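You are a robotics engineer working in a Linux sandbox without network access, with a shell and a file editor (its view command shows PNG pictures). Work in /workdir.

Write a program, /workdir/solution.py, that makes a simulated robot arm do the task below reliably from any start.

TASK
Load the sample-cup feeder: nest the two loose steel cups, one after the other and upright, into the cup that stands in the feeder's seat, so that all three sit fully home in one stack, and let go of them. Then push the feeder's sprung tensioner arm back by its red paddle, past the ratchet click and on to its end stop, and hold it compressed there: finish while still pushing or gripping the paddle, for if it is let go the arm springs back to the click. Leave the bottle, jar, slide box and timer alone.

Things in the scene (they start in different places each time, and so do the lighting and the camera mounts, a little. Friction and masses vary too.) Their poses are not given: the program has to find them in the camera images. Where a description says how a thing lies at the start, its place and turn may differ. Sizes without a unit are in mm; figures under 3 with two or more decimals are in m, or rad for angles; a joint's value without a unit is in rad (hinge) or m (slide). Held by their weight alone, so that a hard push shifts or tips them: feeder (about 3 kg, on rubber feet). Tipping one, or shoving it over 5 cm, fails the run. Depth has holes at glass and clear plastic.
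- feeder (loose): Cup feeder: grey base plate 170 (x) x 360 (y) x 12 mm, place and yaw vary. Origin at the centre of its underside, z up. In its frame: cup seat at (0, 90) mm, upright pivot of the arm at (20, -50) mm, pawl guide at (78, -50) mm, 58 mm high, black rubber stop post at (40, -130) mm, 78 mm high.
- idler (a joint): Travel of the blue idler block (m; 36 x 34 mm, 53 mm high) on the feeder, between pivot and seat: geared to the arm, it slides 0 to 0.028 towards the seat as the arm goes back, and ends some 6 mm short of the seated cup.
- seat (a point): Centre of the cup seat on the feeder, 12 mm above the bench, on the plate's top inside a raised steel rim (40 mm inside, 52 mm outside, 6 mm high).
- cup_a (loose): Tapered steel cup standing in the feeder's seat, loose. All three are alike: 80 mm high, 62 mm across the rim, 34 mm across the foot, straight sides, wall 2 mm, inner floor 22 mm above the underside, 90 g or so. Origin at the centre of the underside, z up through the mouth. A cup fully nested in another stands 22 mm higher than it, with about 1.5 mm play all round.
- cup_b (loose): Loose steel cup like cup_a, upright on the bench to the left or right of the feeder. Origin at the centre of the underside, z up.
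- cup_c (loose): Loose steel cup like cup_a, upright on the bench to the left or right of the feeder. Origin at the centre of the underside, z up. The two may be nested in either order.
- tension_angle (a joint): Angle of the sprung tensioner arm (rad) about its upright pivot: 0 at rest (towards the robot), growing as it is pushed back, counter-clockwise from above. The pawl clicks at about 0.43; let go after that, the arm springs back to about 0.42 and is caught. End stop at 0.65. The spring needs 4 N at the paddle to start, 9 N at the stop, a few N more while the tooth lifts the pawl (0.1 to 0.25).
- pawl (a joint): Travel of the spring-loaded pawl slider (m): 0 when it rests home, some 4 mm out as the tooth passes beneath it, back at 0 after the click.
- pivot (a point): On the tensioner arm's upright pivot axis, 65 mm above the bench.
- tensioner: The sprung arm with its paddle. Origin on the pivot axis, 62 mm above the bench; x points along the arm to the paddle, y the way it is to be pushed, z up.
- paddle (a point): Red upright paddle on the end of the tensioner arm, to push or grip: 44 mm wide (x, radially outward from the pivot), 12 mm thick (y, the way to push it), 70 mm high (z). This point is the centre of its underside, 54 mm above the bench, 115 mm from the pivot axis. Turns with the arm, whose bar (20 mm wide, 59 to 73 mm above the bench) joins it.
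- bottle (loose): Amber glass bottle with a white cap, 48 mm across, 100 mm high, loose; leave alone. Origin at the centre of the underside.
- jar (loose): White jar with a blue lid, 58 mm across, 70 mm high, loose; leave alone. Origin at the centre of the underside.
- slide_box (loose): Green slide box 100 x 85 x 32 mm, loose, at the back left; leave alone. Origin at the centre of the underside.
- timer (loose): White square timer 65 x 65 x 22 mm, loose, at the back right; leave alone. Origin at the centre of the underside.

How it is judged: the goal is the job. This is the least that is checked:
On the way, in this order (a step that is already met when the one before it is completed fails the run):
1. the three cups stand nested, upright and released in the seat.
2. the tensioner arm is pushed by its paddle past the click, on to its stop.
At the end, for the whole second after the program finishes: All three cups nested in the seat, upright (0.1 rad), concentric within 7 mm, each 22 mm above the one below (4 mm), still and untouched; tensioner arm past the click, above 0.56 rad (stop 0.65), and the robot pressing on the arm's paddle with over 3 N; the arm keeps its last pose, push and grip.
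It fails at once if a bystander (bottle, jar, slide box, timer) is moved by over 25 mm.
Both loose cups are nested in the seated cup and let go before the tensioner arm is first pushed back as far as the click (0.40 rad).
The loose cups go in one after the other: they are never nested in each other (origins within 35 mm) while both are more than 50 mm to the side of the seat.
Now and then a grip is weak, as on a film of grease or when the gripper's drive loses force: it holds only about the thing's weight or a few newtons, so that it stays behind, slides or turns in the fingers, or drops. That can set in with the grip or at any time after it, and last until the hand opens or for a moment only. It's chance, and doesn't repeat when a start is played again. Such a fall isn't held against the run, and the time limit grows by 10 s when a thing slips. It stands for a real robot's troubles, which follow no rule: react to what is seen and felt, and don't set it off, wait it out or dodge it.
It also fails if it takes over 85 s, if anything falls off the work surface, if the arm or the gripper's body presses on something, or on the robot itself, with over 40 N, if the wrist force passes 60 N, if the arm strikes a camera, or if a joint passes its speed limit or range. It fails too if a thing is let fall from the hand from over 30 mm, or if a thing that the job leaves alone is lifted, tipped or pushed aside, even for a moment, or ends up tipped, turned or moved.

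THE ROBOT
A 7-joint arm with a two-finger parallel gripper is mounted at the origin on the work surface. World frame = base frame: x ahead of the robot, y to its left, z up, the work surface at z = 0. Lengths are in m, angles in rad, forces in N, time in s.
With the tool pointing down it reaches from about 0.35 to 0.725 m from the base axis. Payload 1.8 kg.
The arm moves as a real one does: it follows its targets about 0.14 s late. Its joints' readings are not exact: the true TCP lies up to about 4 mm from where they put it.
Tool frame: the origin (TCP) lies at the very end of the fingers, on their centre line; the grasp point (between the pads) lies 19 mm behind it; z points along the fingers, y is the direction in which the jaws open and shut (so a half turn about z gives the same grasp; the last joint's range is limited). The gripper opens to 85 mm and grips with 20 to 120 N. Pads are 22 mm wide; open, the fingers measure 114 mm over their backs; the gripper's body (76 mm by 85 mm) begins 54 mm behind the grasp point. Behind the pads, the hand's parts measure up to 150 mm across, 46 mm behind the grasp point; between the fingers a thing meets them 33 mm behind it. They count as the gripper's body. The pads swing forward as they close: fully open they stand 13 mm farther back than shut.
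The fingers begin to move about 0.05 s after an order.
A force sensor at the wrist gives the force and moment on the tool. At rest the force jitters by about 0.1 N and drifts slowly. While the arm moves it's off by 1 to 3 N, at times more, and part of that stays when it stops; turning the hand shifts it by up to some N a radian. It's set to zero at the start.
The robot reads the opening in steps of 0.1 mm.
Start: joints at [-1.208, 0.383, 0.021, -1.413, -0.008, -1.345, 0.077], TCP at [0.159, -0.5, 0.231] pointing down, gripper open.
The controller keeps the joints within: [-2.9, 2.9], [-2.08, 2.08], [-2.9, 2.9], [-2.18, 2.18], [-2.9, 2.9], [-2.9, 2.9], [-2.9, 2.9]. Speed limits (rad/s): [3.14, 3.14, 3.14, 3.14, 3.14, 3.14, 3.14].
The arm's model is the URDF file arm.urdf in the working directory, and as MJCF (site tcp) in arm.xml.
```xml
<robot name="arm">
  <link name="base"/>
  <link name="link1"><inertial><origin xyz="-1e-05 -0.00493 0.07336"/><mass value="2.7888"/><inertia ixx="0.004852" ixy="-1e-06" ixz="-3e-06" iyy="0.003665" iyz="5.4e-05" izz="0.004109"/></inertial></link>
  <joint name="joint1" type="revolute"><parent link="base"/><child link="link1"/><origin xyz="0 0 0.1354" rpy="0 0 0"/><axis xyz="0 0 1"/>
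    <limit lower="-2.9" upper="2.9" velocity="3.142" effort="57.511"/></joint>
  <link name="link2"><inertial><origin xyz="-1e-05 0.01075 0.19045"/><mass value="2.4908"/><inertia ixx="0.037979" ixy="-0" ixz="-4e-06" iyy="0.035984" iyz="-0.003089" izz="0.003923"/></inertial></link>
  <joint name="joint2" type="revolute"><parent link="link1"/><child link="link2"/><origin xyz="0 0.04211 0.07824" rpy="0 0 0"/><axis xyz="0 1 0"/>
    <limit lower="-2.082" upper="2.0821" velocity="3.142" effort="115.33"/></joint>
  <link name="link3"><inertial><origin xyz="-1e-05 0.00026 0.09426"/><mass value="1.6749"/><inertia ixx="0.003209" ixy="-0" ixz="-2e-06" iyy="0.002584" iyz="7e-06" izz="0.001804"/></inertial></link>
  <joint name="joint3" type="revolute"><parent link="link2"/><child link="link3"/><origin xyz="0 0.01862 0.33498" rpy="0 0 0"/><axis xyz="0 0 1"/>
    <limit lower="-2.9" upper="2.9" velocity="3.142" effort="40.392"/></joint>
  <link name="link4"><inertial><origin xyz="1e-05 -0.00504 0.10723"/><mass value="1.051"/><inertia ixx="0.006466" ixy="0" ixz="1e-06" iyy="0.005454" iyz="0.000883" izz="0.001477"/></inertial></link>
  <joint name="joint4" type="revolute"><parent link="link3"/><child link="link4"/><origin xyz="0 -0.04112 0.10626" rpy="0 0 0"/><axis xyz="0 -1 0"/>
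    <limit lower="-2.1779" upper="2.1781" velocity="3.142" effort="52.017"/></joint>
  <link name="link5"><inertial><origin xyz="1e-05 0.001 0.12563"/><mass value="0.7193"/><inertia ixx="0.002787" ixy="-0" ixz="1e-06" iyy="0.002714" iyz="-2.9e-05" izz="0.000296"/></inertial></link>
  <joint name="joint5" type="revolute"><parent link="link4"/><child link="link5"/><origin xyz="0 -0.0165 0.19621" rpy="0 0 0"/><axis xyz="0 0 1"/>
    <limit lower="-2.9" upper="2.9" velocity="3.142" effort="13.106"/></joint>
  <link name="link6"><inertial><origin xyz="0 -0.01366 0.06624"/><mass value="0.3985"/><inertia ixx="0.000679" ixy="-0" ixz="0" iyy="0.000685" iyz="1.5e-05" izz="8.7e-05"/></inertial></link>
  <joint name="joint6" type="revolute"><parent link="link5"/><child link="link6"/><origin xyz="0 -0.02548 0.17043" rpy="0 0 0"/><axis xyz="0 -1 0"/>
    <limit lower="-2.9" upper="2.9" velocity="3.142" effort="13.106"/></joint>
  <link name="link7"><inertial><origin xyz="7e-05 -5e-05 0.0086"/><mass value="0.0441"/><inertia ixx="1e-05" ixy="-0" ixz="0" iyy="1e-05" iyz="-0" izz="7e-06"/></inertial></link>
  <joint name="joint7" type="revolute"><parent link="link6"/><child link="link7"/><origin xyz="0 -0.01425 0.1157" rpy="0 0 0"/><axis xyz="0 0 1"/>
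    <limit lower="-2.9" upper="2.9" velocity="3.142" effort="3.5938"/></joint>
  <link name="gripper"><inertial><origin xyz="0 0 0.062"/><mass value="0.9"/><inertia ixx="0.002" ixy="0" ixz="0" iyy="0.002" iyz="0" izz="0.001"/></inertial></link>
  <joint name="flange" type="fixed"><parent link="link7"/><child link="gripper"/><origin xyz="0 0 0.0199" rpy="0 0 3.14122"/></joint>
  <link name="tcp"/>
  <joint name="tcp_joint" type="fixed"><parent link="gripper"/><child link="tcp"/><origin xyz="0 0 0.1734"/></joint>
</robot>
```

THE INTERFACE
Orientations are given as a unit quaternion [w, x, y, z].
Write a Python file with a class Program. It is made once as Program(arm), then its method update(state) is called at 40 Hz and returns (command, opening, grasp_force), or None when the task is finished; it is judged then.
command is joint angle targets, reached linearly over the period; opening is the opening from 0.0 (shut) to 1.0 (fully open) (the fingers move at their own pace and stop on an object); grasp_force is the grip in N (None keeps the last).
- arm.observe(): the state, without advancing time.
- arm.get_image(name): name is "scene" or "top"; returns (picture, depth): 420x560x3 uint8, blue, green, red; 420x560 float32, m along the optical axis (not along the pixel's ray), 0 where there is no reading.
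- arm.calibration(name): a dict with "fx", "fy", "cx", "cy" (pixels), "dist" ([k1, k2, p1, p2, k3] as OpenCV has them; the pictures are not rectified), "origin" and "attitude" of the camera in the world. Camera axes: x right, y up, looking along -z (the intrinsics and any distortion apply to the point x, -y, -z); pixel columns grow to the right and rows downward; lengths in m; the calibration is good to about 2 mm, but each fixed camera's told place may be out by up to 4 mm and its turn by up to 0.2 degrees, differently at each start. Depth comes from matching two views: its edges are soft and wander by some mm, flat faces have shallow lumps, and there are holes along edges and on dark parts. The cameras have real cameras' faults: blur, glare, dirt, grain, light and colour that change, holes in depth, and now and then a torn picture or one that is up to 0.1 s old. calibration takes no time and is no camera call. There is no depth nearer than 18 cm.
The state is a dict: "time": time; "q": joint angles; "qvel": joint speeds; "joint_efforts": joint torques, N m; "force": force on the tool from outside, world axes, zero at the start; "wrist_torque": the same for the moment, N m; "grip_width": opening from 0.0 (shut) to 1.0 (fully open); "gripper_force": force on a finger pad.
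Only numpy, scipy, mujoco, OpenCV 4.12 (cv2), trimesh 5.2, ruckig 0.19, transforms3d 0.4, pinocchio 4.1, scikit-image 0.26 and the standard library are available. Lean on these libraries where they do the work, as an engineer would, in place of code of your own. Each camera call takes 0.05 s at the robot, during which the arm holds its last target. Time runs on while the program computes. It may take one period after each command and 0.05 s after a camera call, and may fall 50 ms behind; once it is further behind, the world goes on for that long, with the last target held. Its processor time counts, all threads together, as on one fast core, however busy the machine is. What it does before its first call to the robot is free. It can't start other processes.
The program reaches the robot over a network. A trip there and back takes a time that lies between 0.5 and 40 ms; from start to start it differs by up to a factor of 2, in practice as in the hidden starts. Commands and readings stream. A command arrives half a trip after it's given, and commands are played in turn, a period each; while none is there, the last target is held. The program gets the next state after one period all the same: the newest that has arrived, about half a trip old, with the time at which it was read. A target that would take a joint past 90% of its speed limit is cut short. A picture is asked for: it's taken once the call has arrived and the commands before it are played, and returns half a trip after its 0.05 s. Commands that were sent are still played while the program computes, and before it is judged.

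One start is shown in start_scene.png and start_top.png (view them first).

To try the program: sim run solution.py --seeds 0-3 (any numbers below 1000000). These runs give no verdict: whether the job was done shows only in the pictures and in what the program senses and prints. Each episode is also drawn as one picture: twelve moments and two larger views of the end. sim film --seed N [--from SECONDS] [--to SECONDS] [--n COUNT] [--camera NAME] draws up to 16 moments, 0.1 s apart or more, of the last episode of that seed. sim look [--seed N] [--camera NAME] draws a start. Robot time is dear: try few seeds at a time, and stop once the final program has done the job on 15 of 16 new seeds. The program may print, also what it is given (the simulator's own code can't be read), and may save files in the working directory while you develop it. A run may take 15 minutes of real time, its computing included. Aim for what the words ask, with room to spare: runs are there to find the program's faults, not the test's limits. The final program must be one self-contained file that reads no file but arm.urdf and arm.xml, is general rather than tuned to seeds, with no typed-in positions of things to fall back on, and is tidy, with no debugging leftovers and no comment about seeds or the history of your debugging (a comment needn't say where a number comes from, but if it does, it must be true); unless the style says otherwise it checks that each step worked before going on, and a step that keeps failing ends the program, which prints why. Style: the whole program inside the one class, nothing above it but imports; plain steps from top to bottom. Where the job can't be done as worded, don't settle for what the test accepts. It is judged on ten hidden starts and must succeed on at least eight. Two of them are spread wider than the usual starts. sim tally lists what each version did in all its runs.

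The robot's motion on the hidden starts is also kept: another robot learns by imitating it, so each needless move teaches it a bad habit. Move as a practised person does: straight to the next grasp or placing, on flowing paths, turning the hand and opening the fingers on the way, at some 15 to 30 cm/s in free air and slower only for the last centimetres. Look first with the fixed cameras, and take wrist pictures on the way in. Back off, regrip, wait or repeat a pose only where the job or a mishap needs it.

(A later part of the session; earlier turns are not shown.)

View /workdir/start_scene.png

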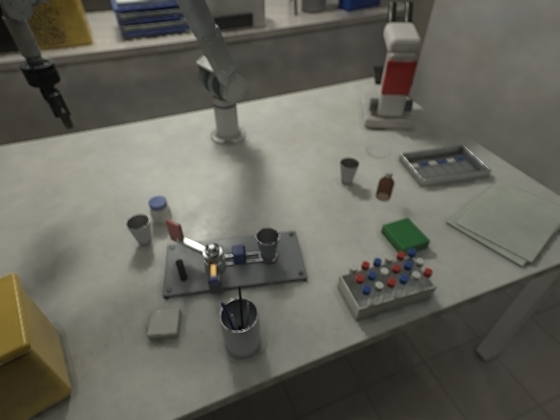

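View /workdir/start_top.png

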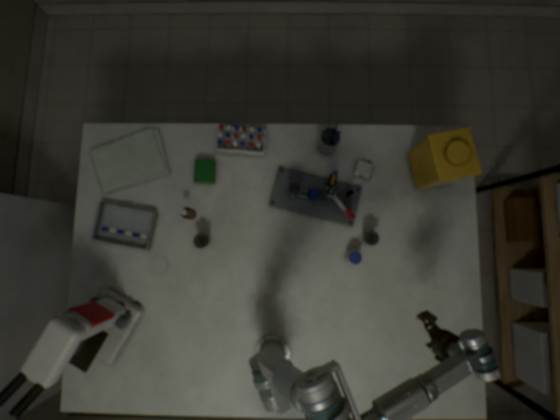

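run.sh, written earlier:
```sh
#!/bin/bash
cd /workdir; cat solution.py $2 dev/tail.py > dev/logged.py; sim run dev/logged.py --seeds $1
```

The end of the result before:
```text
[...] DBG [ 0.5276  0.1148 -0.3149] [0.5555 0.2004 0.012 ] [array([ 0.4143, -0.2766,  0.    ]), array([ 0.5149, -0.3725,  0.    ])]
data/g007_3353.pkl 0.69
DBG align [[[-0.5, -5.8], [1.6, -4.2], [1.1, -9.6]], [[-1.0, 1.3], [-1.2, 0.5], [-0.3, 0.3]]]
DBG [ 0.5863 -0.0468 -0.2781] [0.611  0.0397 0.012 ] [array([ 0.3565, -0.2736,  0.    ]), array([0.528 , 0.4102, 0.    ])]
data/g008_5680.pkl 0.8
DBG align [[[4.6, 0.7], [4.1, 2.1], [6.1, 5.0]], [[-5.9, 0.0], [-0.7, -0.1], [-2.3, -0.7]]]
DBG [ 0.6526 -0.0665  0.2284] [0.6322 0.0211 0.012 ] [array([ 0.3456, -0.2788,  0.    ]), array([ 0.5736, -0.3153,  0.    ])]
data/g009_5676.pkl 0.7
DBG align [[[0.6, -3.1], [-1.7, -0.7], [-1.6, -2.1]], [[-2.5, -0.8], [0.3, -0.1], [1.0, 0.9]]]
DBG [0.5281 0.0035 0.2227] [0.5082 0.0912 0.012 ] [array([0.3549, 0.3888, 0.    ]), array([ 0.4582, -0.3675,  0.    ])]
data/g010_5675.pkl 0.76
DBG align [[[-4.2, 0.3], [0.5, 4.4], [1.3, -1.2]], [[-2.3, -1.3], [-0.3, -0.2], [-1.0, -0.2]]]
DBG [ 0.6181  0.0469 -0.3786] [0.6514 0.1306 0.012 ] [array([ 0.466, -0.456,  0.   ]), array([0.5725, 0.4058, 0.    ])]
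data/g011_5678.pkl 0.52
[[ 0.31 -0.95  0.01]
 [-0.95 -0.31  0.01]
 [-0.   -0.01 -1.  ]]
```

```bash
cd /workdir; dev/run.sh 2-5 | grep -v "DBG align"
```

```text
seed 2: ran (23.3 s, 0.51 s of it while the program computed)
  peaks (forces smoothed over 0.04 s; joint_speed as a share of its limit): {'wrist_N': 16.09, 'joint_speed': 0.23}
  printed:
    DBG [ 0.439  -0.1336 -0.3264] [ 0.4678 -0.0483  0.012 ] [array([ 0.4789, -0.4654,  0.    ]), array([0.5213, 0.295 , 0.    ])]
    DBG grip 3.325 58.282728337236534 42.91217979043722
    DBG nest 6.825 [ 0.1 -0.1  1.3] [0.  0.2 4.6]
    DBG stack 2 [ 2.6 -0.5  4.5] 0.052
    DBG grip 10.0417 58.543501170960184 42.873274963349104
    DBG nest 10.8917 [ 53.7 340.8  42.4] [-0.  -0.3  1.1]
    Mishap at 10.9 s: the cup slipped out of the fingers.
    DBG stack 3 [  1.2  -1.6 -21.2] 0.049
    DBG stack 2 [ 1.6 -2.   0.4] 0.024
    DBG stock 11.9167 2 [array([0.52 , 0.292, 0.   , 0.   , 0.   , 1.   ])]
    DBG grip 13.85 58.15234192037471 43.15625875526166
    DBG nest 16.95 [0.7 0.6 1.4] [0.3 0.6 3.6]
    DBG stack 3 [-2.3 -0.8  0.6] 0.034
    DBG stop 21.9917 True 0.6488792323981446 11.716548939925788 8.948350065904492
    Done: three cups nested, tensioner held on its stop.
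    LOG /workdir/logs/221264_12058.pkl
seed 3: ran (25.08 s, 0.63 s of it while the program computed)
  peaks (forces smoothed over 0.04 s; joint_speed as a share of its limit): {'wrist_N': 15.73, 'joint_speed': 0.38}
  printed:
    DBG [ 0.6096 -0.1261  0.0764] [ 0.6028 -0.0363  0.012 ] [array([0.3925, 0.3518, 0.    ]), array([0.5365, 0.3658, 0.    ])]
    DBG grip 5.2917 58.543501170960184 42.348547764122486
    DBG nest 7.7417 [-21.8  25.7 116.6] [ 0.2 -2.1 -0.1]
    DBG held [[0.0, -0.0, 0.058], [-0.0, 0.0, -1.0]] [[-0.0, -0.003, 0.06], [0.025, 0.074, -0.997]] [np.float64(0.043), np.float64(0.088), np.float64(0.075)]
    DBG nest 10.5083 [ 0.1 -1.3  3.7] [-0.   0.3  4.3]
    DBG stack 2 [1.4 2.2 1.6] 0.018
    DBG grip 13.9333 58.15234192037471 43.1657698424533
    DBG nest 16.2583 [-8.3 30.5 97.5] [-0.2 -2.   1.1]
    DBG held [[0.0, -0.0, 0.058], [-0.0, 0.0, -1.0]] [[0.002, -0.002, 0.059], [-0.005, 0.07, -0.998]] [np.float64(0.062), np.float64(0.061), np.float64(0.054)]
    DBG nest 18.975 [0.1 0.2 2.4] [-0.9  0.6  4.5]
    DBG stack 3 [-0.9  1.6  1.3] 0.0
    DBG stop 23.775 True 0.6319049232243383 12.213761700619758 8.212758797920706
    Done: three cups nested, tensioner held on its stop.
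    LOG /workdir/logs/221260_12057.pkl
seed 4: ran (20.87 s, 0.27 s of it while the program computed)
  peaks (forces smoothed over 0.04 s; joint_speed as a share of its limit): {'wrist_N': 17.24, 'joint_speed': 0.31}
  printed:
    DBG [ 0.5276  0.115  -0.3137] [0.5553 0.2007 0.012 ] [array([ 0.4142, -0.2766,  0.    ]), array([ 0.5152, -0.3722,  0.    ])]
    DBG grip 3.4833 58.93466042154567 43.66944143548608
    DBG nest 7.5083 [ 0.3 -0.2  1.8] [-0.8  0.5  4.2]
    DBG stack 2 [-2.3 -2.6 -0.1] 0.071
    DBG grip 11.2833 58.673887587822016 42.311705723404884
    DBG nest 14.9083 [ 0.2 -0.1  2. ] [-0.3  0.2  3.1]
    DBG stack 3 [ 1.1 -3.   2. ] 0.052
    DBG stop 19.5583 True 0.6275710851997895 12.78386673053448 8.768348160540754
    Done: three cups nested, tensioner held on its stop.
    LOG /workdir/logs/221246_12056.pkl
seed 5: ran (19.62 s, 0.34 s of it while the program computed)
  peaks (forces smoothed over 0.04 s; joint_speed as a share of its limit): {'wrist_N': 15.55, 'joint_speed': 0.32}
  printed:
    DBG [ 0.5852  0.0372 -0.1837] [0.6016 0.1257 0.012 ] [array([ 0.4818, -0.3837,  0.    ]), array([0.5069, 0.4178, 0.    ])]
    DBG grip 3.4417 58.15234192037471 43.15951649914496
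    DBG nest 7.3417 [-0.2  0.2  1.3] [-0.7  0.3  3. ]
    DBG stack 2 [-1.9 -7.1  3.2] 0.015
    DBG grip 10.3833 59.065046838407504 43.672514855861664
    DBG nest 13.3333 [-0.  -0.1  1.9] [0.1 0.4 3.7]
    DBG stack 3 [-4.7 -7.   3.2] 0.032
    DBG stop 18.3083 True 0.6577224534044303 13.492072240525001 8.999035155319898
    Done: three cups nested, tensioner held on its stop.
    LOG /workdir/logs/221244_12059.pkl
seed 2 drawn, picture: /workdir/pics/film_18_2.png
seed 3 drawn, picture: /workdir/pics/film_18_3.png
seed 4 drawn, picture: /workdir/pics/film_18_4.png
seed 5 drawn, picture: /workdir/pics/film_18_5.png
4 run
```

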